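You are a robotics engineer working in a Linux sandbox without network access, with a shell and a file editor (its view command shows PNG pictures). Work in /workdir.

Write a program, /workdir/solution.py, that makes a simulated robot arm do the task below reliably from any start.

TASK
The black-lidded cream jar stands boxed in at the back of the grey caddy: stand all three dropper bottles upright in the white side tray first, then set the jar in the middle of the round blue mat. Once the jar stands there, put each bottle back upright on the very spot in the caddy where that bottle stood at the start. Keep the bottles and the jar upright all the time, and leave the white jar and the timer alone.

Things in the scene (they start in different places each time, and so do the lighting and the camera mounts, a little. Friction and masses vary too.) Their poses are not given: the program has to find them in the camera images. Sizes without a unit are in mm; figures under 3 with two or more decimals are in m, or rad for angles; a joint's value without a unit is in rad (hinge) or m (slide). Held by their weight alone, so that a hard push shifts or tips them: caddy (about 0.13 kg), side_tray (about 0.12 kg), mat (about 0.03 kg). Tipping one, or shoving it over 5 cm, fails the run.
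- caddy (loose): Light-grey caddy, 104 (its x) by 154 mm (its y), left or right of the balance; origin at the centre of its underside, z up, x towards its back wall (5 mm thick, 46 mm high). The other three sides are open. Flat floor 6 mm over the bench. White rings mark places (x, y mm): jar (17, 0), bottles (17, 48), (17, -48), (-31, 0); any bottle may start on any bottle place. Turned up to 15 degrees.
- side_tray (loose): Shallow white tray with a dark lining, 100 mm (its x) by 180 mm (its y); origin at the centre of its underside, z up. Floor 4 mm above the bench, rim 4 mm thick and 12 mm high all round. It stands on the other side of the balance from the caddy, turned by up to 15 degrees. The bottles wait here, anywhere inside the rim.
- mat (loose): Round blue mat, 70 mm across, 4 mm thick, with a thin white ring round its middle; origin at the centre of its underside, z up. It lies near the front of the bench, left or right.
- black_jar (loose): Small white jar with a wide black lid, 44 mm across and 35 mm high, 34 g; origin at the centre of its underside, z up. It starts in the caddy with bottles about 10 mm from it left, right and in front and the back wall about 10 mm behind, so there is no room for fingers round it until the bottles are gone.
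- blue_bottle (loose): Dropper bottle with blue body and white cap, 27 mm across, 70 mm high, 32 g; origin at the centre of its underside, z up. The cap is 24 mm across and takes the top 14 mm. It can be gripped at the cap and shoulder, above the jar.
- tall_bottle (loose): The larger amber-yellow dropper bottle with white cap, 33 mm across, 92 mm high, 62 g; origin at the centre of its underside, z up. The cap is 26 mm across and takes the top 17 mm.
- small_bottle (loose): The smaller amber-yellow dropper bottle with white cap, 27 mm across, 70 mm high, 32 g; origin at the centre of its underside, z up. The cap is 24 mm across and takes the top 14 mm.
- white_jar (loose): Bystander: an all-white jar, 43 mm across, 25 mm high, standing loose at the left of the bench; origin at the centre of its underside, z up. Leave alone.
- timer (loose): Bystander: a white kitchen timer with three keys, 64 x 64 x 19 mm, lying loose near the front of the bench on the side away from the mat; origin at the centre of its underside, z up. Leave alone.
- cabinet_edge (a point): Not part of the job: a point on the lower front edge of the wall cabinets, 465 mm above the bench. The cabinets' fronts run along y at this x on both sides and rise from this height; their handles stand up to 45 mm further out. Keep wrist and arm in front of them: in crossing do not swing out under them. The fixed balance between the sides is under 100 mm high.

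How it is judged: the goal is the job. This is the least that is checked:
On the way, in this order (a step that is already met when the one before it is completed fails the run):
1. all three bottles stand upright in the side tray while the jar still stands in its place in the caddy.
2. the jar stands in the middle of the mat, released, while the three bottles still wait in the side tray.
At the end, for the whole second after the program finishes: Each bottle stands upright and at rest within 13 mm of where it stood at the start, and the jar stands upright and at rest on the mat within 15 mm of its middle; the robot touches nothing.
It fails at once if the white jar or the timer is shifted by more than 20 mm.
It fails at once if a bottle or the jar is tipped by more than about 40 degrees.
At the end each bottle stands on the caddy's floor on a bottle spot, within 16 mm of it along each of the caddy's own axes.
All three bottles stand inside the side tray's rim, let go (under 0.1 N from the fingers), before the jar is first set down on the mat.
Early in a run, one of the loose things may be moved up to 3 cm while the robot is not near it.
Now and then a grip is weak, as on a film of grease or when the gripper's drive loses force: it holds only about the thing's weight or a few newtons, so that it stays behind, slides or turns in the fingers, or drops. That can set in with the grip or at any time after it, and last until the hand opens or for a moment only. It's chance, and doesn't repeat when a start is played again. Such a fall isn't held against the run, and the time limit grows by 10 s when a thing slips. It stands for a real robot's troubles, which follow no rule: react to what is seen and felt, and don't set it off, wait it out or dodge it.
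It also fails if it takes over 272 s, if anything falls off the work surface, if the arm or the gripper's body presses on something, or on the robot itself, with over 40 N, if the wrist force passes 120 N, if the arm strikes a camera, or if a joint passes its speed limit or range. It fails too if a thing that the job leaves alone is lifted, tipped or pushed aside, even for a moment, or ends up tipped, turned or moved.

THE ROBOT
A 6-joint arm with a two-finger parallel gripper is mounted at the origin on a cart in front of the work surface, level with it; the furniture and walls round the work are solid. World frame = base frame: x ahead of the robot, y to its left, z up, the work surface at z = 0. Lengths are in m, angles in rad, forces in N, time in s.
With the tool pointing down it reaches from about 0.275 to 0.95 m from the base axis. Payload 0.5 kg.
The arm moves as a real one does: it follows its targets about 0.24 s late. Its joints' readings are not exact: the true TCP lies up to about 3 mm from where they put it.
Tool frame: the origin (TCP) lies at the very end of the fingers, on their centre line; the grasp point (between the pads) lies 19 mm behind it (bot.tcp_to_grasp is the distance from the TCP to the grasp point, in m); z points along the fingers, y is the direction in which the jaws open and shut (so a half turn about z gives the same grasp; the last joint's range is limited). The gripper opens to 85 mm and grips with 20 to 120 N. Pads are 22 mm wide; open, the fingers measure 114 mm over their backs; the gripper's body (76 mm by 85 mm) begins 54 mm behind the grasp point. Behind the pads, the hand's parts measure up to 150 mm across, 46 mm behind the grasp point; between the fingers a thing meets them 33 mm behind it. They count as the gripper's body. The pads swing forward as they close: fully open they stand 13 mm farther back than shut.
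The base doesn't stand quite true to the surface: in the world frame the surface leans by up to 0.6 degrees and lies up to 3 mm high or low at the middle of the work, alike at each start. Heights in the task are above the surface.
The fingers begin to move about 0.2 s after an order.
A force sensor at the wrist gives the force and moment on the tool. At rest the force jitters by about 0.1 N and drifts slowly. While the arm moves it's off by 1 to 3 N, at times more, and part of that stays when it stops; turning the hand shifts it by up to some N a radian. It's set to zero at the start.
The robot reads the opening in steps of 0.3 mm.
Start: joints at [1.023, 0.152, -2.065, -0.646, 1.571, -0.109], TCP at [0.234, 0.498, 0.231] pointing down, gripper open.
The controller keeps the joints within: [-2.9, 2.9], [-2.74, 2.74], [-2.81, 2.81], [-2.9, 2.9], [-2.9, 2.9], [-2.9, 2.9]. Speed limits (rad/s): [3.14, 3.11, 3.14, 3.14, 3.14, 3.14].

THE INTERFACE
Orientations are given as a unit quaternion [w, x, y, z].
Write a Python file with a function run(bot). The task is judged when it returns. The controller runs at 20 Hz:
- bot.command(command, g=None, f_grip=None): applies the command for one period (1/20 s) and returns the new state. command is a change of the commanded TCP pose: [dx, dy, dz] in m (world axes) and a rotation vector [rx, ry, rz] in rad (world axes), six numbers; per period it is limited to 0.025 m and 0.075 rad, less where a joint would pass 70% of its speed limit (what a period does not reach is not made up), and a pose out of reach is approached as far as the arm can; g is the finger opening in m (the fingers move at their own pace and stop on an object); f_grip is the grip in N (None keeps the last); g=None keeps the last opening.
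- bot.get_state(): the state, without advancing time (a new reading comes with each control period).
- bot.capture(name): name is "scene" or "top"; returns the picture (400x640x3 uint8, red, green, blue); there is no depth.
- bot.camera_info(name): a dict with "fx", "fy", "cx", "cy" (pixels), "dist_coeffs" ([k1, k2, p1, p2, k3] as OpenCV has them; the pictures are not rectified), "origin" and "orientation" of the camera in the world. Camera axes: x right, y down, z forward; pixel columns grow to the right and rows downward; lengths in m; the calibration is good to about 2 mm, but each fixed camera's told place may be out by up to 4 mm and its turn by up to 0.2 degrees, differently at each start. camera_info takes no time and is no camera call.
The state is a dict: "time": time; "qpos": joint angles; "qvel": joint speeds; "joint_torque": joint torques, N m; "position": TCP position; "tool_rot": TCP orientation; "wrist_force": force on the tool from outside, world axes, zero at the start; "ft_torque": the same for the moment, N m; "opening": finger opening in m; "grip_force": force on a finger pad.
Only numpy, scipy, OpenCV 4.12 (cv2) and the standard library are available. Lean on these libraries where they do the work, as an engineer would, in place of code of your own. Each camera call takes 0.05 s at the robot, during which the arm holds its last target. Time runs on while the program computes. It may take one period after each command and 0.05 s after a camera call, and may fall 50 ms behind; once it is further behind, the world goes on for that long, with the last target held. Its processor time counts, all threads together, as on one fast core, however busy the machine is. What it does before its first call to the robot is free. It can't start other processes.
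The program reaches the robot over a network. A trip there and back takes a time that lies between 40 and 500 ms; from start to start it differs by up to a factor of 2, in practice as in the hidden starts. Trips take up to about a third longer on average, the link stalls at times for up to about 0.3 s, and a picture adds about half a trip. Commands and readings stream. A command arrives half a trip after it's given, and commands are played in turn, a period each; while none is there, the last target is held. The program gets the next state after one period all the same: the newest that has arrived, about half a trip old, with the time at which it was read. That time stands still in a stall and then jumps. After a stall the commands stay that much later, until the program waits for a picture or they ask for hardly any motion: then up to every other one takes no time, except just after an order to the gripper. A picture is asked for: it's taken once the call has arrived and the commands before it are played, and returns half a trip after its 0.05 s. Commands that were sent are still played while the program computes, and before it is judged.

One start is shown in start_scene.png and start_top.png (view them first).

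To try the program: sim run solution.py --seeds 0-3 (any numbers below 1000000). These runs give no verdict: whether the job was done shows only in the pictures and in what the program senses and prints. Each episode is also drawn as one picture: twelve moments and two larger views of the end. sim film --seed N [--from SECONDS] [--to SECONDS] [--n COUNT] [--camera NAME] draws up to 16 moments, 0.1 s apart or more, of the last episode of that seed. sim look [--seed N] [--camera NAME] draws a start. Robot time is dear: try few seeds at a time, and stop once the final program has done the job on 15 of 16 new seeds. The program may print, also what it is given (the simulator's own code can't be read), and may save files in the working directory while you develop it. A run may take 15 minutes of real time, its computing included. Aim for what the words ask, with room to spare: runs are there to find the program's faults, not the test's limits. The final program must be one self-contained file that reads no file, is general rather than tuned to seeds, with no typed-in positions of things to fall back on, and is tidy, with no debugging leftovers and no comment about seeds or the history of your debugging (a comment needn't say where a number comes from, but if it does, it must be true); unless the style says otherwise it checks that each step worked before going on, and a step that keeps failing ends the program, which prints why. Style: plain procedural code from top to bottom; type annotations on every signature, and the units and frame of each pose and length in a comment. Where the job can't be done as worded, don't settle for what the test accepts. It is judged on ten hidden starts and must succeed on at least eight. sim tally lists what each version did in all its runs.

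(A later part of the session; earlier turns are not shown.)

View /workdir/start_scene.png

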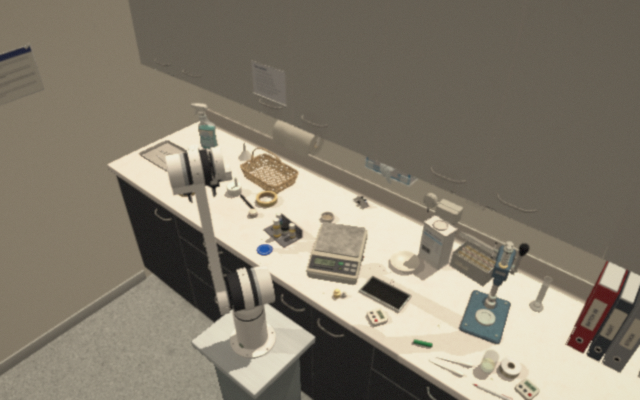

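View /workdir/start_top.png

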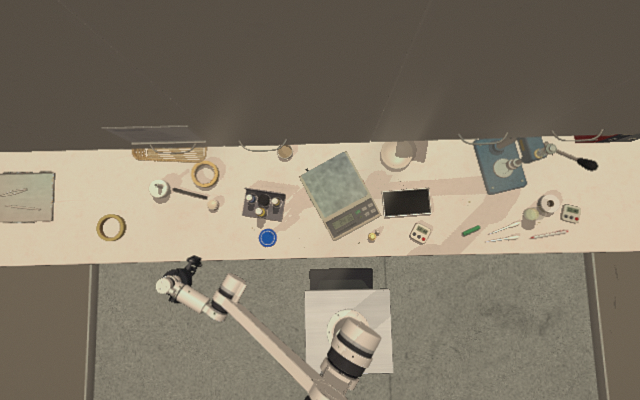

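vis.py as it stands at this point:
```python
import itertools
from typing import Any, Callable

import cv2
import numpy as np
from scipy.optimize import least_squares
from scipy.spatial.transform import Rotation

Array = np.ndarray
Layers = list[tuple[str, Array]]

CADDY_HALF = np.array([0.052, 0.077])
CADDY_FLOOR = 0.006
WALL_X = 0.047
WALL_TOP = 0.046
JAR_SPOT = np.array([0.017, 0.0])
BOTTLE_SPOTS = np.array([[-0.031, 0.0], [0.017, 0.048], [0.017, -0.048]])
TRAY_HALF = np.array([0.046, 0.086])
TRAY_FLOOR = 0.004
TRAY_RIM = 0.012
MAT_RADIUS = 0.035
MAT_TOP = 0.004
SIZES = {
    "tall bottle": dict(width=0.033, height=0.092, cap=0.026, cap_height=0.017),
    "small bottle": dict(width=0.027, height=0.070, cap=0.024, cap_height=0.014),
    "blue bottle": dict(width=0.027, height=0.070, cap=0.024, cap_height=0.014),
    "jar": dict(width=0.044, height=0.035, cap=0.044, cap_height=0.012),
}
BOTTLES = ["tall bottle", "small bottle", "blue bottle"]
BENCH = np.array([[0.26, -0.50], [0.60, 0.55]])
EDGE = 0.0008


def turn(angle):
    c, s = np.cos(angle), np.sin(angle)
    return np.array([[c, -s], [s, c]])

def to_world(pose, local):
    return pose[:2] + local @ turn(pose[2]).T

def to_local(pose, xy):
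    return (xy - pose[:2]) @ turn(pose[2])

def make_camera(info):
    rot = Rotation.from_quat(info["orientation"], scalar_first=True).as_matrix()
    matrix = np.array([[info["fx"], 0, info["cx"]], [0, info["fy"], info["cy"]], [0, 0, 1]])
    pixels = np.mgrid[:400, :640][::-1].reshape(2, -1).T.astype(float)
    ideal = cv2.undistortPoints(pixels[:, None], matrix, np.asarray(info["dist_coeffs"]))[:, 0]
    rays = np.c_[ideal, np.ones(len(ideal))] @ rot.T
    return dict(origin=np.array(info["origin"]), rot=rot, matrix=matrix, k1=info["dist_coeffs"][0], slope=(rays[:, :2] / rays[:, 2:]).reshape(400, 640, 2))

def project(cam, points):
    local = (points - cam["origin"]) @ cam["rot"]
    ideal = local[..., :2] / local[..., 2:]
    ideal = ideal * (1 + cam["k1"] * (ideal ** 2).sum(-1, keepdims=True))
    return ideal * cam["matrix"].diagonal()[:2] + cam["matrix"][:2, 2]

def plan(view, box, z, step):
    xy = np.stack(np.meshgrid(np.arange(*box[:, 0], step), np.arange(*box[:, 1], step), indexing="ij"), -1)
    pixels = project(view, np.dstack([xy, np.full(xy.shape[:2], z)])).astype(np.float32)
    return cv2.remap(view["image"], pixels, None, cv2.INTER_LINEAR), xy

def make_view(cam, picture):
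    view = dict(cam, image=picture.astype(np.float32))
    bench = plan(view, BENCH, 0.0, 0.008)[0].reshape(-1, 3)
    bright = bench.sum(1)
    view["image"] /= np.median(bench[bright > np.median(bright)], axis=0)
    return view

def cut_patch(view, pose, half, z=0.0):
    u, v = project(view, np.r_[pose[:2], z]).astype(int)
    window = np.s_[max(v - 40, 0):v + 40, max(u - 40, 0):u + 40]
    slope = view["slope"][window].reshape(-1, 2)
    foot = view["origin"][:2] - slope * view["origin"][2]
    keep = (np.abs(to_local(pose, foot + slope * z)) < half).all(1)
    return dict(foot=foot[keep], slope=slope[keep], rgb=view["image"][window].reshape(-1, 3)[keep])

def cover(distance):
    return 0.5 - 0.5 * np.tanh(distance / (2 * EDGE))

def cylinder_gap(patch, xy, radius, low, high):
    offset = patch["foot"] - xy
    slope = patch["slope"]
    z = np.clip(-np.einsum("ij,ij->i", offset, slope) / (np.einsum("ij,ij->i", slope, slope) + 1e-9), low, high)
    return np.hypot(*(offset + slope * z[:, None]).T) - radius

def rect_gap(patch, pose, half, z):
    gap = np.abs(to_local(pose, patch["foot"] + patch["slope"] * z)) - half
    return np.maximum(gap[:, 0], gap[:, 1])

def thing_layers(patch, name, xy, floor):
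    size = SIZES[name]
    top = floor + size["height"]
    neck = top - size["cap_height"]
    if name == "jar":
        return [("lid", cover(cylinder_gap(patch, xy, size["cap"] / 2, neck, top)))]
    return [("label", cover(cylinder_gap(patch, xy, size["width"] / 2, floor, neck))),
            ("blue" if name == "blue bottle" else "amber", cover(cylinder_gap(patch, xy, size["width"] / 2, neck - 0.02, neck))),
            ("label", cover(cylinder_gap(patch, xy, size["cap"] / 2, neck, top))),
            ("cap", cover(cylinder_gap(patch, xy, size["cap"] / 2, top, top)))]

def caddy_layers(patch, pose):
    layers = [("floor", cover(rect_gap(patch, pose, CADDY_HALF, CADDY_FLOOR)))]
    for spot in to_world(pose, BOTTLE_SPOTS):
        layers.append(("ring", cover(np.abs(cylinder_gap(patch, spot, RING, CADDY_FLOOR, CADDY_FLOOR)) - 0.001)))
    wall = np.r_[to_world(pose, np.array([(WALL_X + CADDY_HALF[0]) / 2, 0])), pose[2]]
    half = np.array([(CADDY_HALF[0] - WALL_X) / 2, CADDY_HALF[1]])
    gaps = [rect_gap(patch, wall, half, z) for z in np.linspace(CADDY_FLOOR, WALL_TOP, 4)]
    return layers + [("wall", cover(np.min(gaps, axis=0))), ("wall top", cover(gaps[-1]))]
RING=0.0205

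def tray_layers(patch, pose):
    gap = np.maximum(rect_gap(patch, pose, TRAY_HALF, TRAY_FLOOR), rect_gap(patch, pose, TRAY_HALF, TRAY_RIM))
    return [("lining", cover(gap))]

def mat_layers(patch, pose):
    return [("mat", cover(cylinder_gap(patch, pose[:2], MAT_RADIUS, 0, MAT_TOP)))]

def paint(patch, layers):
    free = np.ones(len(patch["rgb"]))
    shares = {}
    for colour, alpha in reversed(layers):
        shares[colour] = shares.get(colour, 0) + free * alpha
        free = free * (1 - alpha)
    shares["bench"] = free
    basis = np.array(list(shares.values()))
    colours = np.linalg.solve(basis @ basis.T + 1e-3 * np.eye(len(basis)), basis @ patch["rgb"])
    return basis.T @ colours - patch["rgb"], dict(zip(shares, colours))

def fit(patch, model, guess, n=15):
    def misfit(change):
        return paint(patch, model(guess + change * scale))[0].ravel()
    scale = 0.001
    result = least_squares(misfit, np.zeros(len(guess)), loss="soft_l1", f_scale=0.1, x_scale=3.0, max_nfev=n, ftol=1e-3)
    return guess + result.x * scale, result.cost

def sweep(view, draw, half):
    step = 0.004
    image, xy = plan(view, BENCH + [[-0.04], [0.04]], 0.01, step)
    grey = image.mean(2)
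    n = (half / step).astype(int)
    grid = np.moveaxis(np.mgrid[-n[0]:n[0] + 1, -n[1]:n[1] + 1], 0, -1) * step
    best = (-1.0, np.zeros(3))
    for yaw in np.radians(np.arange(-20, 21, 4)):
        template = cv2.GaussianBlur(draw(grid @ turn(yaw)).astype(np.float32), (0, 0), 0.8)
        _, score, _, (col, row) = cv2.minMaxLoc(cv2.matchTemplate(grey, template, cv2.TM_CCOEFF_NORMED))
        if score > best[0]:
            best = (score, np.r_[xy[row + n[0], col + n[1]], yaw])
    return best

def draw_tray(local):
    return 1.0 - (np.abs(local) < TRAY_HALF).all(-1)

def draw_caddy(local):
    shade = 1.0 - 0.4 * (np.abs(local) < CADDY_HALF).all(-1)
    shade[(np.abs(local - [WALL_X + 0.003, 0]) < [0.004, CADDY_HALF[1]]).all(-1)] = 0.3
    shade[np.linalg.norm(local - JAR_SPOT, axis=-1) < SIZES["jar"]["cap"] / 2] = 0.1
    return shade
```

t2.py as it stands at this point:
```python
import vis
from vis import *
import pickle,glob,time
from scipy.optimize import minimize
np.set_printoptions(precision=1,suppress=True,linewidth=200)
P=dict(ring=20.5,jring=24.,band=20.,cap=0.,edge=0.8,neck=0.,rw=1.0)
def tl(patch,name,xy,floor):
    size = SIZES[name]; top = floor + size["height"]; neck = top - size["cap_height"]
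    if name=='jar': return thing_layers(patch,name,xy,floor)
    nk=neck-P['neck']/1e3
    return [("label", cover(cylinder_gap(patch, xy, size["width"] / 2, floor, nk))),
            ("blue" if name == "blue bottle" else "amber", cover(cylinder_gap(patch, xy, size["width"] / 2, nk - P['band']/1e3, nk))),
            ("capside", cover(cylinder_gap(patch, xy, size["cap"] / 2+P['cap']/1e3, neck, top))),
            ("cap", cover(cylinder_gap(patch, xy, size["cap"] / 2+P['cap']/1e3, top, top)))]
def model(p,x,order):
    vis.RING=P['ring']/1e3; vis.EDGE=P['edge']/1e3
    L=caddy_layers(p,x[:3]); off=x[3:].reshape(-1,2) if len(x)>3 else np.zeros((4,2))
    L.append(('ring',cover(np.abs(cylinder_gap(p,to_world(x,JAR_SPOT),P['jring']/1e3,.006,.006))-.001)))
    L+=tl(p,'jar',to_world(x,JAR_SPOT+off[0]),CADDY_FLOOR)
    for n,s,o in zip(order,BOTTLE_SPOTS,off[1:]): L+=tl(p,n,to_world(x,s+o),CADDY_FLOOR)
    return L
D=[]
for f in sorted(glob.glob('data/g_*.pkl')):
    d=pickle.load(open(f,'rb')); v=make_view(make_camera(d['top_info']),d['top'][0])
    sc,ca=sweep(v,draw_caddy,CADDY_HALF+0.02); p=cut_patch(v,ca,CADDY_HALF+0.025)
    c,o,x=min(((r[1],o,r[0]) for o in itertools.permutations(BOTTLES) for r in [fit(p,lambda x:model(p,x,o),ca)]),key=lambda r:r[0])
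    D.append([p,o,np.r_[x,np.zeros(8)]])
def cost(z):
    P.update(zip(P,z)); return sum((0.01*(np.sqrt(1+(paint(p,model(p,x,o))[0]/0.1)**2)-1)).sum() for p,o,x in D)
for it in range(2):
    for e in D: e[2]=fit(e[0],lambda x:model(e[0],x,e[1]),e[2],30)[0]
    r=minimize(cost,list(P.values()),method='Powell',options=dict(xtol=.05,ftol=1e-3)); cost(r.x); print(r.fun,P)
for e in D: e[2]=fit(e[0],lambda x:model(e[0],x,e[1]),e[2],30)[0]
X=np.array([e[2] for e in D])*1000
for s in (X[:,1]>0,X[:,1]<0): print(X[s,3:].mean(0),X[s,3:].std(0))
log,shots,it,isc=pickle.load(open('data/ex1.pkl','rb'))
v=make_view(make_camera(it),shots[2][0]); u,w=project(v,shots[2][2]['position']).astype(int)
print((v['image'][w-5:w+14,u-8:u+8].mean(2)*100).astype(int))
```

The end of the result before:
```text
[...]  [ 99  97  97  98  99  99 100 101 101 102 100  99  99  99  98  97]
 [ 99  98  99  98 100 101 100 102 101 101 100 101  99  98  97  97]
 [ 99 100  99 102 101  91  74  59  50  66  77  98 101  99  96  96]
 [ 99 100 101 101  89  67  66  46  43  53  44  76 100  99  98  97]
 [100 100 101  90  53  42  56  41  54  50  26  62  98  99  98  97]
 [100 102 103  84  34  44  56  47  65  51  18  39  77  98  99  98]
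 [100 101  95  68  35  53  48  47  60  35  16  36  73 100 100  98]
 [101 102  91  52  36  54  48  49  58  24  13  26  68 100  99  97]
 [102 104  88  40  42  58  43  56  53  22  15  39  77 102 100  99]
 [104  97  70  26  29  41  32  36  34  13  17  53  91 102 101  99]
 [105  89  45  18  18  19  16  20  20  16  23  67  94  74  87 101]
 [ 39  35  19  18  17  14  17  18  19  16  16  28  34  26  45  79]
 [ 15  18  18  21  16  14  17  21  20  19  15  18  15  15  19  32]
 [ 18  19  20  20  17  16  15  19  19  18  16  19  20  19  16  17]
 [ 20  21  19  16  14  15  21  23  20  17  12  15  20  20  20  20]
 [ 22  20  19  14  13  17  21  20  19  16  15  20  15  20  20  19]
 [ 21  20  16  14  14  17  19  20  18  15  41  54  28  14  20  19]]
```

```bash
cd /workdir; cat > solution.py <<'E'
"""Park three bottles in the tray, set the jar on the mat, put the bottles back.

Units are m, rad, s and N. "World" is the robot's base frame (x ahead, y left, z up).
A pose on the bench is [x, y, yaw] in the world frame; "local" is the frame of such a pose.
"""
import itertools
from typing import Any, Callable, Optional

import cv2
import numpy as np
from scipy.optimize import least_squares
from scipy.spatial import ConvexHull
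from scipy.spatial.transform import Rotation

Array = np.ndarray
Record = dict[str, Any]
Layers = list[tuple[str, Array]]  # (colour name, share of each pixel covered), back to front

# Shapes: m, in each thing's own frame; heights over the bench.
CADDY_HALF = np.array([0.052, 0.077])
CADDY_FLOOR = 0.006
WALL_X = 0.047
WALL_TOP = 0.046
JAR_SPOT = np.array([0.017, 0.0])
BOTTLE_SPOTS = np.array([[-0.031, 0.0], [0.017, 0.048], [0.017, -0.048]])
BOTTLE_RING = 0.0194
JAR_RING = 0.024
TRAY_HALF = np.array([0.046, 0.086])  # inside the rim
TRAY_FLOOR = 0.004
TRAY_RIM = 0.012
TRAY_SLOTS = np.array([[0.0, 0.0], [0.0, 0.053], [0.0, -0.053]])
MAT_RADIUS = 0.035
MAT_TOP = 0.004
# "grip" is the height of the TCP over the thing's underside when it is gripped.
SIZES = {
    "tall bottle": dict(width=0.033, height=0.092, cap=0.026, cap_height=0.017, grip=0.052),
    "small bottle": dict(width=0.027, height=0.070, cap=0.024, cap_height=0.014, grip=0.046),
    "blue bottle": dict(width=0.027, height=0.070, cap=0.024, cap_height=0.014, grip=0.046),
    "jar": dict(width=0.044, height=0.035, cap=0.044, cap_height=0.012, grip=0.012),
}
BOTTLES = ["tall bottle", "small bottle", "blue bottle"]

BENCH = np.array([[0.26, -0.50], [0.60, 0.55]])  # m, world xy corners of the area searched
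EDGE = 0.0008  # m, softness of a drawn outline
PERIOD = 0.05  # s
CLEAR_Z = 0.122  # m, world: whatever crosses the bench stays above this height
LOOK_X = 0.29  # m, world: with the TCP this far back the hand hides neither caddy nor tray
GRIP_FORCE = 30.0  # N
TRIES = 4


class Stop(Exception):
    """The job can't go on; the message says why."""


# ---------------------------------------------------------------- geometry and pictures

def turn(angle: float) -> Array:
    """2-D rotation matrix for an angle in rad."""
    return np.array([[np.cos(angle), -np.sin(angle)], [np.sin(angle), np.cos(angle)]])


def to_world(pose: Array, local: Array) -> Array:
    """World xy (m) of points given in the frame of a bench pose."""
    return pose[:2] + local @ turn(pose[2]).T


def to_local(pose: Array, xy: Array) -> Array:
    """World points xy (m) in the frame of a bench pose."""
    return (xy - pose[:2]) @ turn(pose[2])


def make_camera(info: Record) -> Record:
    """Camera in the world frame; "slope" is each pixel's ray as world dxy/dz."""
    rot = Rotation.from_quat(info["orientation"], scalar_first=True).as_matrix()
    matrix = np.array([[info["fx"], 0, info["cx"]], [0, info["fy"], info["cy"]], [0, 0, 1]])
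    pixels = np.mgrid[:400, :640][::-1].reshape(2, -1).T.astype(float)
    ideal = cv2.undistortPoints(pixels[:, None], matrix, np.asarray(info["dist_coeffs"]))[:, 0]
    rays = np.c_[ideal, np.ones(len(ideal))] @ rot.T
    return dict(origin=np.array(info["origin"], float), rot=rot, matrix=matrix,
                lens=np.asarray(info["dist_coeffs"]),
                slope=(rays[:, :2] / rays[:, 2:]).reshape(400, 640, 2))


def project(camera: Record, points: Array) -> Array:
    """Pixel (column, row) of world points (m)."""
    local = (points - camera["origin"]) @ camera["rot"]
    pixels = cv2.projectPoints(local.reshape(-1, 3), np.zeros(3), np.zeros(3),
                               camera["matrix"], camera["lens"])[0]
    return pixels.reshape(*points.shape[:-1], 2)


def plan(view: Record, box: Array, z: float, step: float) -> tuple[Array, Array]:
    """The picture laid flat on the level z over a world xy box, and each cell's world xy (m)."""
    axes = np.arange(*box[:, 0], step), np.arange(*box[:, 1], step)
    xy = np.stack(np.meshgrid(*axes, indexing="ij"), -1)
    pixels = project(view, np.dstack([xy, np.full(xy.shape[:2], z)])).astype(np.float32)
    return cv2.remap(view["image"], pixels, None, cv2.INTER_LINEAR), xy


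def make_view(camera: Record, picture: Array) -> Record:
    """The camera with a picture, scaled so that the bare bench is (1, 1, 1)."""
    view = dict(camera, image=picture.astype(np.float32))
    colours = plan(view, BENCH, 0.0, 0.008)[0].reshape(-1, 3)
    brightness = colours.sum(1)
    view["image"] /= np.median(colours[brightness >= np.median(brightness)], axis=0)
    return view


def cut_patch(view: Record, pose: Array, half: Array, z: float = 0.0) -> Record:
    """Pixels that see a rectangle (half sizes, m) round a bench pose on the level z.

    A pixel's ray passes through world xy = foot + slope * z.
    """
    col, row = project(view, np.r_[pose[:2], z]).astype(int)
    window = np.s_[max(row - 40, 0):row + 40, max(col - 40, 0):col + 40]
    slope = view["slope"][window].reshape(-1, 2)
    foot = view["origin"][:2] - slope * view["origin"][2]
    keep = (np.abs(to_local(pose, foot + slope * z)) < half).all(1)
    return dict(foot=foot[keep], slope=slope[keep], rgb=view["image"][window].reshape(-1, 3)[keep])


# ---------------------------------------------------------------- drawing models and fitting them

def cover(gap: Array) -> Array:
    """Share of a pixel covered by a shape that its ray misses by gap (m)."""
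    return 0.5 - 0.5 * np.tanh(gap / (2 * EDGE))


def cylinder_gap(patch: Record, xy: Array, radius: float, low: float, high: float) -> Array:
    """By how much (m) each ray misses an upright cylinder at world xy, from z low to high."""
    offset, slope = patch["foot"] - xy, patch["slope"]
    nearest = -np.einsum("ij,ij->i", offset, slope) / (np.einsum("ij,ij->i", slope, slope) + 1e-9)
    return np.hypot(*(offset + slope * np.clip(nearest, low, high)[:, None]).T) - radius


def rect_gap(patch: Record, pose: Array, half: Array, z: float) -> Array:
    """By how much (m) each ray misses a level rectangle at a bench pose and height z."""
    gap = np.abs(to_local(pose, patch["foot"] + patch["slope"] * z)) - half
    return np.maximum(gap[:, 0], gap[:, 1])


def thing_layers(patch: Record, name: str, xy: Array, floor: float) -> Layers:
    """A bottle or the jar standing at world xy with its underside at z = floor (m)."""
    size = SIZES[name]
    top = floor + size["height"]
    neck = top - size["cap_height"]
    if name == "jar":
        return [("lid", cover(cylinder_gap(patch, xy, size["cap"] / 2, neck, top)))]
    body, cap = size["width"] / 2, size["cap"] / 2 - 0.0006
    return [("side", cover(cylinder_gap(patch, xy, body, floor, neck))),
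            ("blue" if name == "blue bottle" else "amber",
             cover(cylinder_gap(patch, xy, body, neck - 0.028, neck))),
            ("cap side", cover(cylinder_gap(patch, xy, cap, neck, top))),
            ("cap", cover(cylinder_gap(patch, xy, cap, top, top)))]


def caddy_layers(patch: Record, pose: Array) -> Layers:
    """The empty caddy at a bench pose."""
    layers = [("floor", cover(rect_gap(patch, pose, CADDY_HALF, CADDY_FLOOR)))]
    for spot, radius in [(JAR_SPOT, JAR_RING)] + [(s, BOTTLE_RING) for s in BOTTLE_SPOTS]:
        gap = cylinder_gap(patch, to_world(pose, spot), radius, CADDY_FLOOR, CADDY_FLOOR)
        layers.append(("ring", cover(np.abs(gap) - 0.001)))
    wall = np.r_[to_world(pose, np.array([(WALL_X + CADDY_HALF[0]) / 2, 0])), pose[2]]
    half = np.array([(CADDY_HALF[0] - WALL_X) / 2, CADDY_HALF[1]])
    gaps = [rect_gap(patch, wall, half, z) for z in np.linspace(CADDY_FLOOR, WALL_TOP, 4)]
    return layers + [("wall", cover(np.min(gaps, axis=0))), ("wall top", cover(gaps[-1]))]


def tray_layers(patch: Record, pose: Array) -> Layers:
    """What the rim leaves in sight of the tray's lining, at a bench pose."""
    gaps = [rect_gap(patch, pose, TRAY_HALF, z) for z in (TRAY_FLOOR, TRAY_RIM)]
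    return [("lining", cover(np.max(gaps, axis=0)))]


def mat_layers(patch: Record, pose: Array) -> Layers:
    """The mat at a bench pose."""
    return [("mat", cover(cylinder_gap(patch, pose[:2], MAT_RADIUS, 0.0, MAT_TOP)))]


SUPPORTS = {  # how it is drawn, half sizes of its floor (m), height of its floor (m)
    "caddy": (caddy_layers, CADDY_HALF, CADDY_FLOOR),
    "tray": (tray_layers, TRAY_HALF, TRAY_FLOOR),
    "mat": (mat_layers, np.full(2, MAT_RADIUS), MAT_TOP),
}


def paint(patch: Record, layers: Layers) -> tuple[Array, dict[str, Array]]:
    """Give the layers the colours that match the patch best; return the misfit and the colours."""
    free = np.ones(len(patch["rgb"]))
    shares = {}
    for colour, alpha in reversed(layers):
        shares[colour] = shares.get(colour, 0) + free * alpha
        free = free * (1 - alpha)
    shares["bench"] = free
    basis = np.array(list(shares.values()))
    colours = np.linalg.solve(basis @ basis.T + 1e-3 * np.eye(len(basis)), basis @ patch["rgb"])
    return basis.T @ colours - patch["rgb"], dict(zip(shares, colours))


def fit(patch: Record, model: Callable[[Array], Layers], guess: Array) -> tuple[Array, float]:
    """Adjust a model's parameters (m and rad) to the patch; return them and the remaining cost."""
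    def misfit(change: Array) -> Array:
        return paint(patch, model(guess + 0.001 * change))[0].ravel()

    result = least_squares(misfit, np.zeros(len(guess)), loss="soft_l1", f_scale=0.1,
                           x_scale=3.0, max_nfev=15, ftol=3e-4)
    return guess + 0.001 * result.x, result.cost


# ---------------------------------------------------------------- finding things

def sketch(support: str, local: Array) -> Array:
    """Rough brightness of a support at local points (m); for the mat, its blueness."""
    if support == "mat":
        return 1.0 * (np.linalg.norm(local, axis=-1) < MAT_RADIUS)
    if support == "tray":
        return 1.0 - (np.abs(local) < TRAY_HALF).all(-1)
    shade = 1.0 - 0.4 * (np.abs(local) < CADDY_HALF).all(-1)
    shade[(np.abs(local - [WALL_X + 0.003, 0]) < [0.004, CADDY_HALF[1]]).all(-1)] = 0.3
    shade[np.linalg.norm(local - JAR_SPOT, axis=-1) < SIZES["jar"]["cap"] / 2] = 0.2
    return shade


def sweep(view: Record, support: str, box: Array) -> Array:
    """Rough bench pose of a support whose middle lies in a world xy box (m)."""
    step = 0.004
    cells = ((SUPPORTS[support][1] + 0.02) / step).astype(int)
    image, xy = plan(view, box + np.outer([-1, 1], cells * step), 0.01, step)
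    signal = image[..., 2] - image[..., 0] if support == "mat" else image.mean(2)
    grid = np.moveaxis(np.mgrid[-cells[0]:cells[0] + 1, -cells[1]:cells[1] + 1], 0, -1) * step
    best, pose = -1.0, np.zeros(3)
    for yaw in np.radians([0] if support == "mat" else np.arange(-24, 25, 4)):
        template = cv2.GaussianBlur(sketch(support, grid @ turn(yaw)).astype(np.float32), (0, 0), 0.8)
        _, score, _, (col, row) = cv2.minMaxLoc(cv2.matchTemplate(signal, template, cv2.TM_CCOEFF_NORMED))
        if score > best:
            best, pose = score, np.r_[xy[row + cells[0], col + cells[1]], yaw]
    if best < 0.55:
        raise Stop(f"the {support} can't be found in the picture")
    return pose


def fit_support(view: Record, support: str, pose: Array, load: dict[str, Array],
                loose: bool) -> tuple[Array, dict[str, Array], float]:
    """Fit a support near a bench pose, with the things on it (name: local xy, m).

    The things' places are fitted too if loose. Returns the pose, the places and the cost.
    """
    draw, half, floor = SUPPORTS[support]
    patch = cut_patch(view, pose, half + 0.022)
    places = np.array(list(load.values())).ravel()

    def model(values: Array) -> Layers:
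        layers = draw(patch, values[:3])
        spots = dict(zip(load, (values[3:] if loose else places).reshape(-1, 2)))
        for name in sorted(load, key=list(SIZES).index, reverse=True):
            layers += thing_layers(patch, name, to_world(values, spots[name]), floor)
        return layers

    values, cost = fit(patch, model, np.r_[pose, places] if loose else pose)
    return values[:3], dict(zip(load, (values[3:] if loose else places).reshape(-1, 2))), cost


def first_survey(view: Record) -> Record:
    """Find the supports' bench poses and which bottle stands on which of the caddy's spots."""
    poses = {support: sweep(view, support, BENCH) for support in SUPPORTS}
    fits = [fit_support(view, "caddy", poses["caddy"], dict(zip(order, BOTTLE_SPOTS), jar=JAR_SPOT), False)
            for order in itertools.permutations(BOTTLES)]
    poses["caddy"], homes, _ = fits[np.argmin([cost for _, _, cost in fits])]
    return dict(poses=poses, homes=homes, on={name: "caddy" for name in SIZES}, places=dict(homes))


def survey(view: Record, world: Record, supports: list[str]) -> None:
    """Bring the poses of these supports, and the places of the things on them, up to date."""
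    for support in supports:
        load = {name: world["places"][name] for name in SIZES if world["on"][name] == support}
        before = world["poses"][support]
        pose = sweep(view, support, before[:2] + [[-0.05], [0.05]])
        pose = fit_support(view, support, pose, load, False)[0]
        pose, places, _ = fit_support(view, support, pose, load, True)
        if np.linalg.norm(pose[:2] - before[:2]) > 0.012:
            print(f"the {support} has moved by {1000 * np.linalg.norm(pose[:2] - before[:2]):.0f} mm")
        world["poses"][support] = pose
        world["places"].update(places)
        print("DBG", support, (pose * 1000).round(1), {k: (v * 1000).round(1).tolist() for k, v in places.items()})


def find_fingertips(view: Record, state: Record) -> tuple[Array, float]:
    """Where the shut fingers are seen less where the arm puts them (world xy, m), and the misfit."""
    tcp = state["position"]
    rot = Rotation.from_quat(state["tool_rot"], scalar_first=True)
    corners = tcp + rot.apply(list(itertools.product((-0.011, 0.011), (-0.008, 0.008), (-0.08, 0.0))))
    rays = corners - view["origin"]
    outline = ConvexHull(view["origin"][:2] + rays[:, :2] / rays[:, 2:] * (tcp[2] - view["origin"][2]))
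    shift = np.zeros(2)
    for half in ([0.022, 0.034], [0.018, 0.026]):
        patch = cut_patch(view, np.r_[tcp[:2] + shift + [0.004, 0], 0], np.array(half), tcp[2])
        patch["rgb"] = np.maximum(patch["rgb"], 0.45)
        seen = patch["foot"] + patch["slope"] * tcp[2]

        def model(offset: Array) -> Layers:
            gaps = (seen - offset) @ outline.equations[:, :2].T + outline.equations[:, 2]
            return [("finger", cover(gaps.max(1)))]

        shift, _ = fit(patch, model, shift)
    return shift, float(np.sqrt(np.mean(paint(patch, model(shift))[0] ** 2)))


# ---------------------------------------------------------------- moving the arm

def tool(yaw: float, tilt: float = 0.0) -> Rotation:
    """Tool pointing down, its x at this world yaw, then tilted towards world +x (rad)."""
    return Rotation.from_euler("xzy", [np.pi, yaw, -tilt])


def step(arm: Record, position: Array, rot: Rotation, opening: Optional[float] = None) -> Record:
    """Command a TCP pose (world, m) for one period; return the newest state."""
    change = np.r_[position - arm["position"], (rot * arm["rot"].inv()).as_rotvec()]
    arm["state"] = arm["bot"].command(change, opening, None if opening is None else GRIP_FORCE)
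    arm["position"], arm["rot"] = position, rot
    return arm["state"]


def move(arm: Record, position: Array, rot: Optional[Rotation] = None, pace: float = 1.0,
         halt: Optional[Callable[[Record], bool]] = None) -> bool:
    """Move the TCP smoothly and straight to a world pose (m). False if halt(state) cut it short."""
    start, start_rot = arm["position"], arm["rot"]
    swing = np.zeros(3) if rot is None else (rot * start_rot.inv()).as_rotvec()
    distance = np.linalg.norm(position - start)
    duration = max(np.sqrt(distance / 0.12), distance / 0.22, np.linalg.norm(swing) / 0.7, 0.2) / pace
    for u in np.linspace(0, 1, int(duration / PERIOD) + 2)[1:]:
        share = 0.5 - 0.5 * np.cos(np.pi * u)
        state = step(arm, start + share * (position - start), Rotation.from_rotvec(share * swing) * start_rot)
        if halt is not None and halt(state):
            return False
    return True


def at_height(arm: Record, z: float) -> Array:
    """The commanded TCP position with its world z (m) replaced."""
    return np.r_[arm["position"][:2], z]


def settle(arm: Record) -> Record:
    """Hold the target until the arm has come to rest there."""
    calm = 0
    for _ in range(50):
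        state = step(arm, arm["position"], arm["rot"])
        there = np.linalg.norm(state["position"] - arm["position"]) < 0.004
        calm = calm + 1 if there and np.abs(state["qvel"]).max() < 0.015 else 0
        if calm >= 2:
            break
    return state


def open_hand(arm: Record, opening: float) -> None:
    """Bring the fingers to an opening (m) and wait until they are there."""
    step(arm, arm["position"], arm["rot"], opening)
    for _ in range(60):
        if abs(step(arm, arm["position"], arm["rot"])["opening"] - opening) < 0.004:
            return
    raise Stop("the fingers don't reach the opening they are told")


def close_hand(arm: Record) -> Record:
    """Shut the fingers and wait until they have stopped."""
    openings = [step(arm, arm["position"], arm["rot"], 0.0)["opening"]]
    times = [arm["state"]["time"]]
    for _ in range(60):
        state = step(arm, arm["position"], arm["rot"])
        if state["time"] > times[-1]:
            openings.append(state["opening"])
            times.append(state["time"])
        if len(openings) > 5 and np.ptp(openings[-5:]) < 0.0005 and openings[-1] < openings[0] - 0.003:
            break
    return state


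def look(arm: Record, camera: Record) -> Record:
    """A view from the top camera."""
    return make_view(camera, arm["bot"].capture("top"))


# ---------------------------------------------------------------- the job

def calibrate(arm: Record, camera: Record, view: Record) -> Array:
    """Show the camera the fingertips on both sides of the bench.

    Returns one row per side: the world y there, and seen less true world xy (m).
    """
    height = 0.14
    rows = []
    step(arm, arm["position"], arm["rot"], 0.0)
    for side in (1, -1):
        box = np.array([[0.31, side * 0.39 - 0.08], [0.47, side * 0.39 + 0.08]])
        image, xy = plan(view, box, height, 0.004)
        clutter = cv2.GaussianBlur(np.abs(image - 1).max(2), (0, 0), 5)[8:-8, 8:-8]
        spot = xy[8:-8, 8:-8].reshape(-1, 2)[clutter.argmin()]
        if side == -1:
            move(arm, np.array([0.42, 0.0, 0.2]), tool(0.0, 0.4))
        move(arm, np.r_[spot, height], tool(0.0, 0.8))
        state = settle(arm)
        shift, misfit = find_fingertips(look(arm, camera), state)
        print("DBG tips", spot.round(3), (shift * 1000).round(1), round(misfit, 3))
        rows.append(np.r_[spot[1], shift])
    return np.array(rows[::-1])


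def reach_xy(world: Record, support: str, local: Array) -> Array:
    """World xy (m) to command for a place on a support, with the camera's error taken out."""
    seen = to_world(world["poses"][support], local)
    table = world["camera error"]
    return seen - [np.interp(seen[1], table[:, 0], table[:, axis]) for axis in (1, 2)]


def jaw_turn(world: Record, name: str, support: str) -> Rotation:
    """Jaws along the support's x for a bottle, between its neighbours; along y for the jar."""
    yaw = 0.0 if support == "mat" else world["poses"][support][2]
    return tool(yaw if name == "jar" else yaw + np.pi / 2)


def stand_back(arm: Record, world: Record, y: float) -> None:
    """Draw the hand back to the bench's front at world y (m) and survey what it leaves in sight."""
    move(arm, np.array([LOOK_X, y, 0.17]))
    settle(arm)
    mat_in_sight = abs(world["poses"]["mat"][1] - y) > 0.17
    survey(look(arm, world["camera"]), world, ["caddy", "tray"] + ["mat"] * int(mat_in_sight))


def transfer(arm: Record, world: Record, name: str, target: str, place: Array) -> None:
    size = SIZES[name]
    source = world["on"][name]
    wide = size["width"] + 0.024
    xy = reach_xy(world, source, world["places"][name])
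    step(arm, arm["position"], arm["rot"], wide)
    move(arm, np.r_[xy, CLEAR_Z + 0.01], jaw_turn(world, name, source))
    move(arm, np.r_[xy, SUPPORTS[source][2] + size["grip"]])
    s = settle(arm)
    f0 = s["wrist_force"]
    s = close_hand(arm)
    print("DBG grip", name, round(s["time"], 1), round(s["opening"] * 1000, 1), round(s["grip_force"], 1), (s["wrist_force"] - f0).round(1), ((s["position"] - arm["position"]) * 1000).round(1))
    move(arm, at_height(arm, CLEAR_Z + size["grip"]))
    xy = reach_xy(world, target, place)
    move(arm, np.r_[xy, CLEAR_Z + size["grip"]], jaw_turn(world, name, target))
    down = SUPPORTS[target][2] + size["grip"]
    move(arm, at_height(arm, down + 0.009))
    f0 = settle(arm)["wrist_force"]
    while arm["position"][2] > down - 0.008:
        s = step(arm, arm["position"] - [0, 0, 0.0002], arm["rot"])
        if s["wrist_force"][2] - f0[2] > 3:
            break
    print("DBG touch", round(s["time"], 1), round((s["position"][2] - down) * 1000, 1), round(s["opening"] * 1000, 1), ((s["position"] - arm["position"]) * 1000).round(1))
    move(arm, at_height(arm, s["position"][2]))
    open_hand(arm, wide)
    move(arm, at_height(arm, CLEAR_Z + 0.02))
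    world["on"][name], world["places"][name] = target, place


def run(bot: Any) -> None:
    state = bot.get_state()
    arm = dict(bot=bot, state=state, position=np.array(state["position"]),
               rot=Rotation.from_quat(state["tool_rot"], scalar_first=True))
    camera = make_camera(bot.camera_info("top"))
    view = look(arm, camera)
    world = first_survey(view)
    world["camera"] = camera
    world["camera error"] = calibrate(arm, camera, view)
    move(arm, np.array([0.36, -0.25, 0.18]), tool(np.pi / 4))
    for name, slot in zip(BOTTLES, TRAY_SLOTS):
        stand_back(arm, world, world["poses"]["caddy"][1])
        transfer(arm, world, name, "tray", slot)
    stand_back(arm, world, 0.0)
    transfer(arm, world, "jar", "mat", np.zeros(2))
    for name in BOTTLES[::-1]:
        stand_back(arm, world, 0.0)
        transfer(arm, world, name, "caddy", world["homes"][name])
    stand_back(arm, world, 0.0)
E
cat > rec.txt <<'E'


_run = run
def run(bot):
    import pickle, time, builtins, traceback
    L = dict(steps=[], pics=[], top=bot.camera_info('top'), scene=bot.camera_info('scene'), out=[])
    class P:
        tcp_to_grasp = bot.tcp_to_grasp
        def command(self, c, g=None, f_grip=None):
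            s = bot.command(c, g, f_grip); L['steps'].append((np.array(c), g, s)); return s
        def get_state(self): return bot.get_state()
        def camera_info(self, n): return bot.camera_info(n)
        def capture(self, n):
            im = bot.capture(n); L['pics'].append((n, im, bot.get_state())); return im
    tag = '%05d' % (abs(L['top']['origin'][1]) * 1e6 % 1e5) + '_%d' % (time.time() % 1e5)
    print('LOG', tag)
    def pr(*a): builtins.print('%6.1f' % bot.get_state()['time'], *a)
    globals()['print'] = pr
    try: _run(P())
    except Exception: builtins.print(traceback.format_exc())
    finally: pickle.dump(L, open('data/r_%s.pkl' % tag, 'wb'))
E
sed -i "s/    print('LOG', tag)/    builtins.print('LOG', tag)/" rec.txt
cat > dev.sh <<'E'
cd /workdir; cat solution.py rec.txt > dev.py; sim run dev.py --seeds $1
E
time bash dev.sh 0-2
```

```text
seed 0: ran (150.22 s, 1.52 s of it while the program computed)
  peaks (forces smoothed over 0.04 s; joint_speed as a share of its limit): {'wrist_N': 22.22, 'joint_speed': 0.42}
  printed:
    LOG 00007_25043
       4.7 DBG tips [0.422 0.394] [-1.   0.9] 0.13
       9.9 DBG tips [ 0.414 -0.354] [1.1 1.4] 0.154
      15.8 DBG caddy [ 477.3  272.3 -234.9] {'tall bottle': [-29.0, 1.2], 'small bottle': [17.2, 49.5], 'blue bottle': [16.8, -47.3], 'jar': [17.9, -1.9]}
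      15.8 the tray has moved by 17 mm
      15.8 DBG tray [ 489.3 -229.9  108.5] {}
      20.0 DBG grip tall bottle 20.0 32.2 31.8 [-0.4  0.   1.5] [0.4 0.6 0.8]
      28.3 DBG touch 28.3 2.2 32.2 [0.5 0.3 4.2]
      34.8 DBG caddy [ 477.4  272.4 -235.9] {'small bottle': [17.1, 49.3], 'blue bottle': [16.7, -47.4], 'jar': [17.8, -1.9]}
      34.8 DBG tray [ 489.3 -229.9  108.3] {'tall bottle': [3.5, -1.5]}
      39.2 DBG grip small bottle 39.2 24.9 30.6 [-0.2 -0.2  2. ] [0.5 0.5 0.8]
      47.2 DBG touch 47.2 1.9 24.9 [0.4 0.4 3.9]
      53.4 DBG caddy [ 477.5  272.5 -235.1] {'blue bottle': [16.7, -47.5], 'jar': [17.7, -2.1]}
      53.4 DBG tray [ 489.3 -229.9  108.4] {'tall bottle': [3.5, -1.5], 'small bottle': [2.9, 51.5]}
      57.8 DBG grip blue bottle 57.8 24.9 30.3 [-0.6  0.1  1.9] [0.4 0.5 0.8]
      65.8 DBG touch 65.8 2.1 24.9 [0.5 0.2 4.1]
      71.4 DBG caddy [ 477.5  272.5 -234.9] {'jar': [17.7, -2.1]}
      71.5 DBG tray [ 489.3 -230.   108.9] {'tall bottle': [3.5, -1.3], 'small bottle': [2.9, 51.7], 'blue bottle': [2.6, -54.9]}
      71.5 DBG mat [357.8 314.    0. ] {}
      77.4 DBG grip jar 77.4 43.0 30.7 [0.2 0.4 1.8] [0.4 0.8 0.9]
      85.0 DBG touch 85.0 0.1 43.0 [0.7 0.8 4.1]
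      90.7 DBG caddy [ 477.5  272.6 -234.4] {}
      90.8 DBG tray [ 489.3 -230.   108.4] {'tall bottle': [3.5, -1.3], 'small bottle': [2.9, 51.6], 'blue bottle': [2.6, -54.9]}
      90.8 DBG mat [357.8 313.9   3.2] {'jar': [2.0, -0.1]}
      96.3 DBG grip blue bottle 96.3 24.9 29.9 [-0.3 -0.3  1.7] [0.5 0.3 0.9]
     104.9 DBG touch 104.9 -0.5 24.9 [0.5 0.6 3.9]
     110.5 DBG caddy [ 477.5  272.6 -235.4] {'blue bottle': [20.3, -46.3]}
     110.5 DBG tray [ 489.3 -229.9  108.4] {'tall bottle': [3.5, -1.5], 'small bottle': [2.9, 51.5]}
     110.5 DBG mat [357.8 313.9  -5.8] {'jar': [2.0, -0.1]}
     115.1 DBG grip small bottle 115.1 24.9 30.4 [-0.1  0.7  1.6] [0.5 0.3 0.8]
     123.8 DBG touch 123.8 -0.3 24.9 [0.5 0.6 4.1]
     129.6 DBG caddy [ 477.5  272.5 -236.9] {'small bottle': [19.9, 49.7], 'blue bottle': [20.3, -46.1]}
     129.6 DBG tray [ 489.3 -229.9  108.4] {'tall bottle': [3.5, -1.5]}
     129.6 DBG mat [357.8 313.9 -19.9] {'jar': [2.0, -0.1]}
     134.1 DBG grip tall bottle 134.1 32.2 31.2 [0.4 0.1 0.8] [0.4 0.4 0.8]
     143.0 DBG touch 143.0 -0.6 32.2 [0.4 0.6 4. ]
     148.6 DBG caddy [ 477.3  272.3 -234.7] {'tall bottle': [-27.4, 1.5], 'small bottle': [20.2, 49.8], 'blue bottle': [20.2, -46.0]}
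     148.6 DBG tray [ 489.3 -229.9  108.6] {}
     148.6 DBG mat [357.8 313.9 -23.1] {'jar': [2.0, -0.1]}
seed 1: ran (154.11 s, 1.57 s of it while the program computed)
  peaks (forces smoothed over 0.04 s; joint_speed as a share of its limit): {'wrist_N': 28.7, 'joint_speed': 0.33}
  printed:
    LOG 88554_25043
       4.7 DBG tips [0.342 0.438] [-6.2  4. ] 0.118
      10.6 DBG tips [ 0.426 -0.438] [-3.2  7.4] 0.09
      15.0 DBG caddy [ 465.6 -277.6  219.7] {'tall bottle': [-31.0, -2.6], 'small bottle': [16.1, -49.7], 'blue bottle': [19.9, 47.7], 'jar': [16.6, 0.9]}
      15.0 the tray has moved by 18 mm
      15.0 DBG tray [461.5 303.6 -44.5] {}
      19.7 DBG grip tall bottle 19.7 32.2 31.4 [0.1 0.2 1. ] [0.4 0.2 0.8]
      28.9 DBG touch 28.9 -0.5 32.2 [0.6 0.7 4.5]
      35.7 DBG caddy [ 465.7 -277.8  219.8] {'small bottle': [16.1, -49.5], 'blue bottle': [19.8, 47.8], 'jar': [16.6, 1.1]}
      35.7 DBG tray [461.5 303.6 -44.7] {'tall bottle': [2.8, 2.4]}
      40.5 DBG grip small bottle 40.5 24.9 30.2 [-0.5  0.   1.6] [0.4 0.3 0.8]
      50.2 DBG touch 50.2 -1.0 24.9 [0.4 0.6 4.2]
      57.2 DBG caddy [ 465.7 -278.   219.7] {'blue bottle': [19.7, 48.0], 'jar': [16.6, 1.5]}
      57.2 DBG tray [461.5 303.6 -44.7] {'tall bottle': [2.8, 2.3], 'small bottle': [1.8, 55.7]}
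      61.6 DBG grip blue bottle 61.6 24.9 30.1 [-0.8  0.6  2.1] [0.4 0.3 0.8]
      70.5 DBG touch 70.5 -0.4 24.9 [0.5 0.6 4.2]
      76.0 DBG caddy [ 465.8 -278.1  219. ] {'jar': [16.6, 1.6]}
      76.2 DBG tray [461.5 303.6 -44.7] {'tall bottle': [2.7, 2.3], 'small bottle': [1.8, 55.7], 'blue bottle': [1.8, -51.3]}
      76.2 DBG mat [ 347.5 -253.7    0. ] {}
      81.4 DBG grip jar 81.4 43.0 30.6 [-0.1 -0.5  1.8] [0.5 0.2 1. ]
      88.9 DBG touch 88.9 0.2 43.0 [0.4 0.3 4.2]
      94.5 DBG caddy [ 466.1 -278.5  216.7] {}
      94.6 DBG tray [461.5 303.6 -44.7] {'tall bottle': [2.7, 2.3], 'small bottle': [1.8, 55.7], 'blue bottle': [1.8, -51.3]}
      94.6 DBG mat [ 347.5 -253.6   -8.9] {'jar': [1.8, 1.1]}
     100.0 DBG grip blue bottle 100.0 24.9 30.5 [-0.2 -0.1  1.9] [0.4 0.7 0.8]
     108.0 DBG touch 108.0 2.0 24.9 [0.4 0.3 4.2]
     113.7 DBG caddy [ 466.  -278.4  217.6] {'blue bottle': [19.0, 45.5]}
     113.7 DBG tray [461.5 303.6 -44.7] {'tall bottle': [2.8, 2.3], 'small bottle': [1.8, 55.7]}
     113.7 DBG mat [ 347.5 -253.6   -8.8] {'jar': [1.8, 1.1]}
     118.5 DBG grip small bottle 118.5 24.9 30.3 [-0.3 -0.2  1.2] [0.4 0.5 0.8]
     127.4 DBG touch 127.4 2.6 24.9 [0.6 0.2 4.2]
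     133.3 DBG caddy [ 465.9 -278.1  218.8] {'small bottle': [19.6, -50.7], 'blue bottle': [19.2, 45.3]}
     133.3 DBG tray [461.5 303.6 -44.6] {'tall bottle': [2.8, 2.4]}
     133.3 DBG mat [ 347.5 -253.6   -1.5] {'jar': [1.8, 1.1]}
     138.1 DBG grip tall bottle 138.1 32.2 31.9 [-0.6 -0.4  1.5] [0.4 0.6 0.8]
     146.6 DBG touch 146.6 2.2 32.2 [0.3 0.3 4.6]
     152.4 DBG caddy [ 465.7 -277.8  218.8] {'tall bottle': [-28.4, -2.9], 'small bottle': [19.7, -51.1], 'blue bottle': [19.3, 44.9]}
     152.4 DBG tray [461.5 303.6 -44.7] {}
     152.4 DBG mat [ 347.5 -253.6   -3.3] {'jar': [1.8, 1.1]}
seed 2: ran (143.41 s, 1.48 s of it while the program computed)
  peaks (forces smoothed over 0.04 s; joint_speed as a share of its limit): {'wrist_N': 21.78, 'joint_speed': 0.44}
  printed:
    LOG 82052_25043
       4.3 DBG tips [0.434 0.406] [0.3 1.8] 0.118
       9.3 DBG tips [ 0.39  -0.342] [1.7 2.9] 0.118
      15.0 DBG caddy [ 472.1  273.8 -197.7] {'tall bottle': [18.7, -45.0], 'small bottle': [18.1, 50.6], 'blue bottle': [-29.4, 1.0], 'jar': [16.5, 0.1]}
      15.0 DBG tray [ 477.9 -257.4 -214.8] {}
      15.0 the mat has moved by 27 mm
      15.0 DBG mat [ 363.7 -242.2    0. ] {}
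      19.1 DBG grip tall bottle 19.1 32.2 31.6 [-0.7  0.1  1.8] [0.5 0.5 0.8]
      27.0 DBG touch 27.0 2.0 32.2 [0.6 0.2 4. ]
      33.2 DBG caddy [ 472.1  274.2 -197.4] {'small bottle': [18.2, 50.2], 'blue bottle': [-29.4, 0.8], 'jar': [16.5, -0.4]}
      33.2 DBG tray [ 477.9 -257.4 -214.8] {'tall bottle': [3.8, -0.6]}
      33.2 DBG mat [ 363.8 -242.2    0. ] {}
      37.4 DBG grip small bottle 37.4 24.9 30.3 [-0.1  0.3  2.2] [0.5 0.5 0.8]
      45.4 DBG touch 45.4 2.1 24.9 [0.4 0.4 3.9]
      51.3 DBG caddy [ 472.2  274.6 -198.1] {'blue bottle': [-29.4, 0.3], 'jar': [16.5, -1.1]}
      51.3 DBG tray [ 477.9 -257.4 -215.1] {'tall bottle': [3.7, -0.6], 'small bottle': [2.9, 51.8]}
      51.3 DBG mat [ 363.7 -242.2    0. ] {}
      55.2 DBG grip blue bottle 55.2 24.9 30.3 [-0.6 -0.4  2.2] [0.5 0.5 0.8]
      63.4 DBG touch 63.4 2.4 24.9 [0.5 0.2 3.6]
      68.5 DBG caddy [ 472.3  275.  -198.9] {'jar': [16.5, -1.4]}
      68.7 DBG tray [ 477.8 -257.6 -215.6] {'tall bottle': [3.7, -0.2], 'small bottle': [2.8, 52.1], 'blue bottle': [2.9, -53.6]}
      68.7 DBG mat [ 363.7 -242.2    0. ] {}
      73.8 DBG grip jar 73.8 43.0 30.6 [-0.1  0.1  1.7] [0.5 0.7 0.9]
      81.9 DBG touch 81.9 1.7 43.0 [0.1 0.6 3.3]
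      86.9 DBG caddy [ 472.5  275.5 -198.7] {}
      87.0 DBG tray [ 477.8 -257.6 -215.8] {'tall bottle': [3.7, -0.2], 'small bottle': [2.8, 52.1], 'blue bottle': [2.9, -53.6]}
      87.0 DBG mat [ 363.8 -242.8    4.5] {'jar': [2.0, -0.8]}
      91.6 DBG grip blue bottle 91.6 24.9 30.1 [-0.4  0.2  1.5] [0.4 0.3 0.9]
     100.5 DBG touch 100.5 -0.8 24.9 [0.4 0.6 3.4]
     105.7 DBG caddy [ 472.4  275.5 -198.7] {'blue bottle': [-29.1, 1.5]}
     105.7 DBG tray [ 477.9 -257.4 -215. ] {'tall bottle': [3.7, -0.6], 'small bottle': [2.9, 51.8]}
     105.7 DBG mat [ 363.8 -242.8    5.9] {'jar': [2.0, -0.8]}
     110.0 DBG grip small bottle 110.0 24.9 30.0 [-0.7 -0.1  1.5] [0.4 0.4 0.8]
     118.6 DBG touch 118.6 -0.5 24.9 [0.5 0.6 3.7]
     123.9 DBG caddy [ 472.3  275.2 -198.3] {'small bottle': [18.9, 49.3], 'blue bottle': [-29.0, 1.9]}
     123.9 DBG tray [ 477.9 -257.4 -215. ] {'tall bottle': [3.8, -0.6]}
     123.9 DBG mat [ 363.8 -242.8    5.9] {'jar': [2.0, -0.8]}
     128.3 DBG grip tall bottle 128.3 32.2 31.0 [-0.   0.5  1. ] [0.5 0.3 0.8]
     136.8 DBG touch 136.8 -0.4 32.2 [0.5 0.5 3.4]
     141.8 DBG caddy [ 472.1  274.1 -198. ] {'tall bottle': [19.8, -46.6], 'small bottle': [18.8, 50.6], 'blue bottle': [-29.0, 3.1]}
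     141.8 DBG tray [ 477.9 -257.4 -215. ] {}
     141.8 DBG mat [ 363.8 -242.8    5.9] {'jar': [2.0, -0.8]}
seed 0 drawn, picture: /workdir/pics/film_24_0.png
seed 1 drawn, picture: /workdir/pics/film_24_1.png
seed 2 drawn, picture: /workdir/pics/film_24_2.png
3 run

real	1m55.675s
user	0m0.026s
sys	0m0.013s
```

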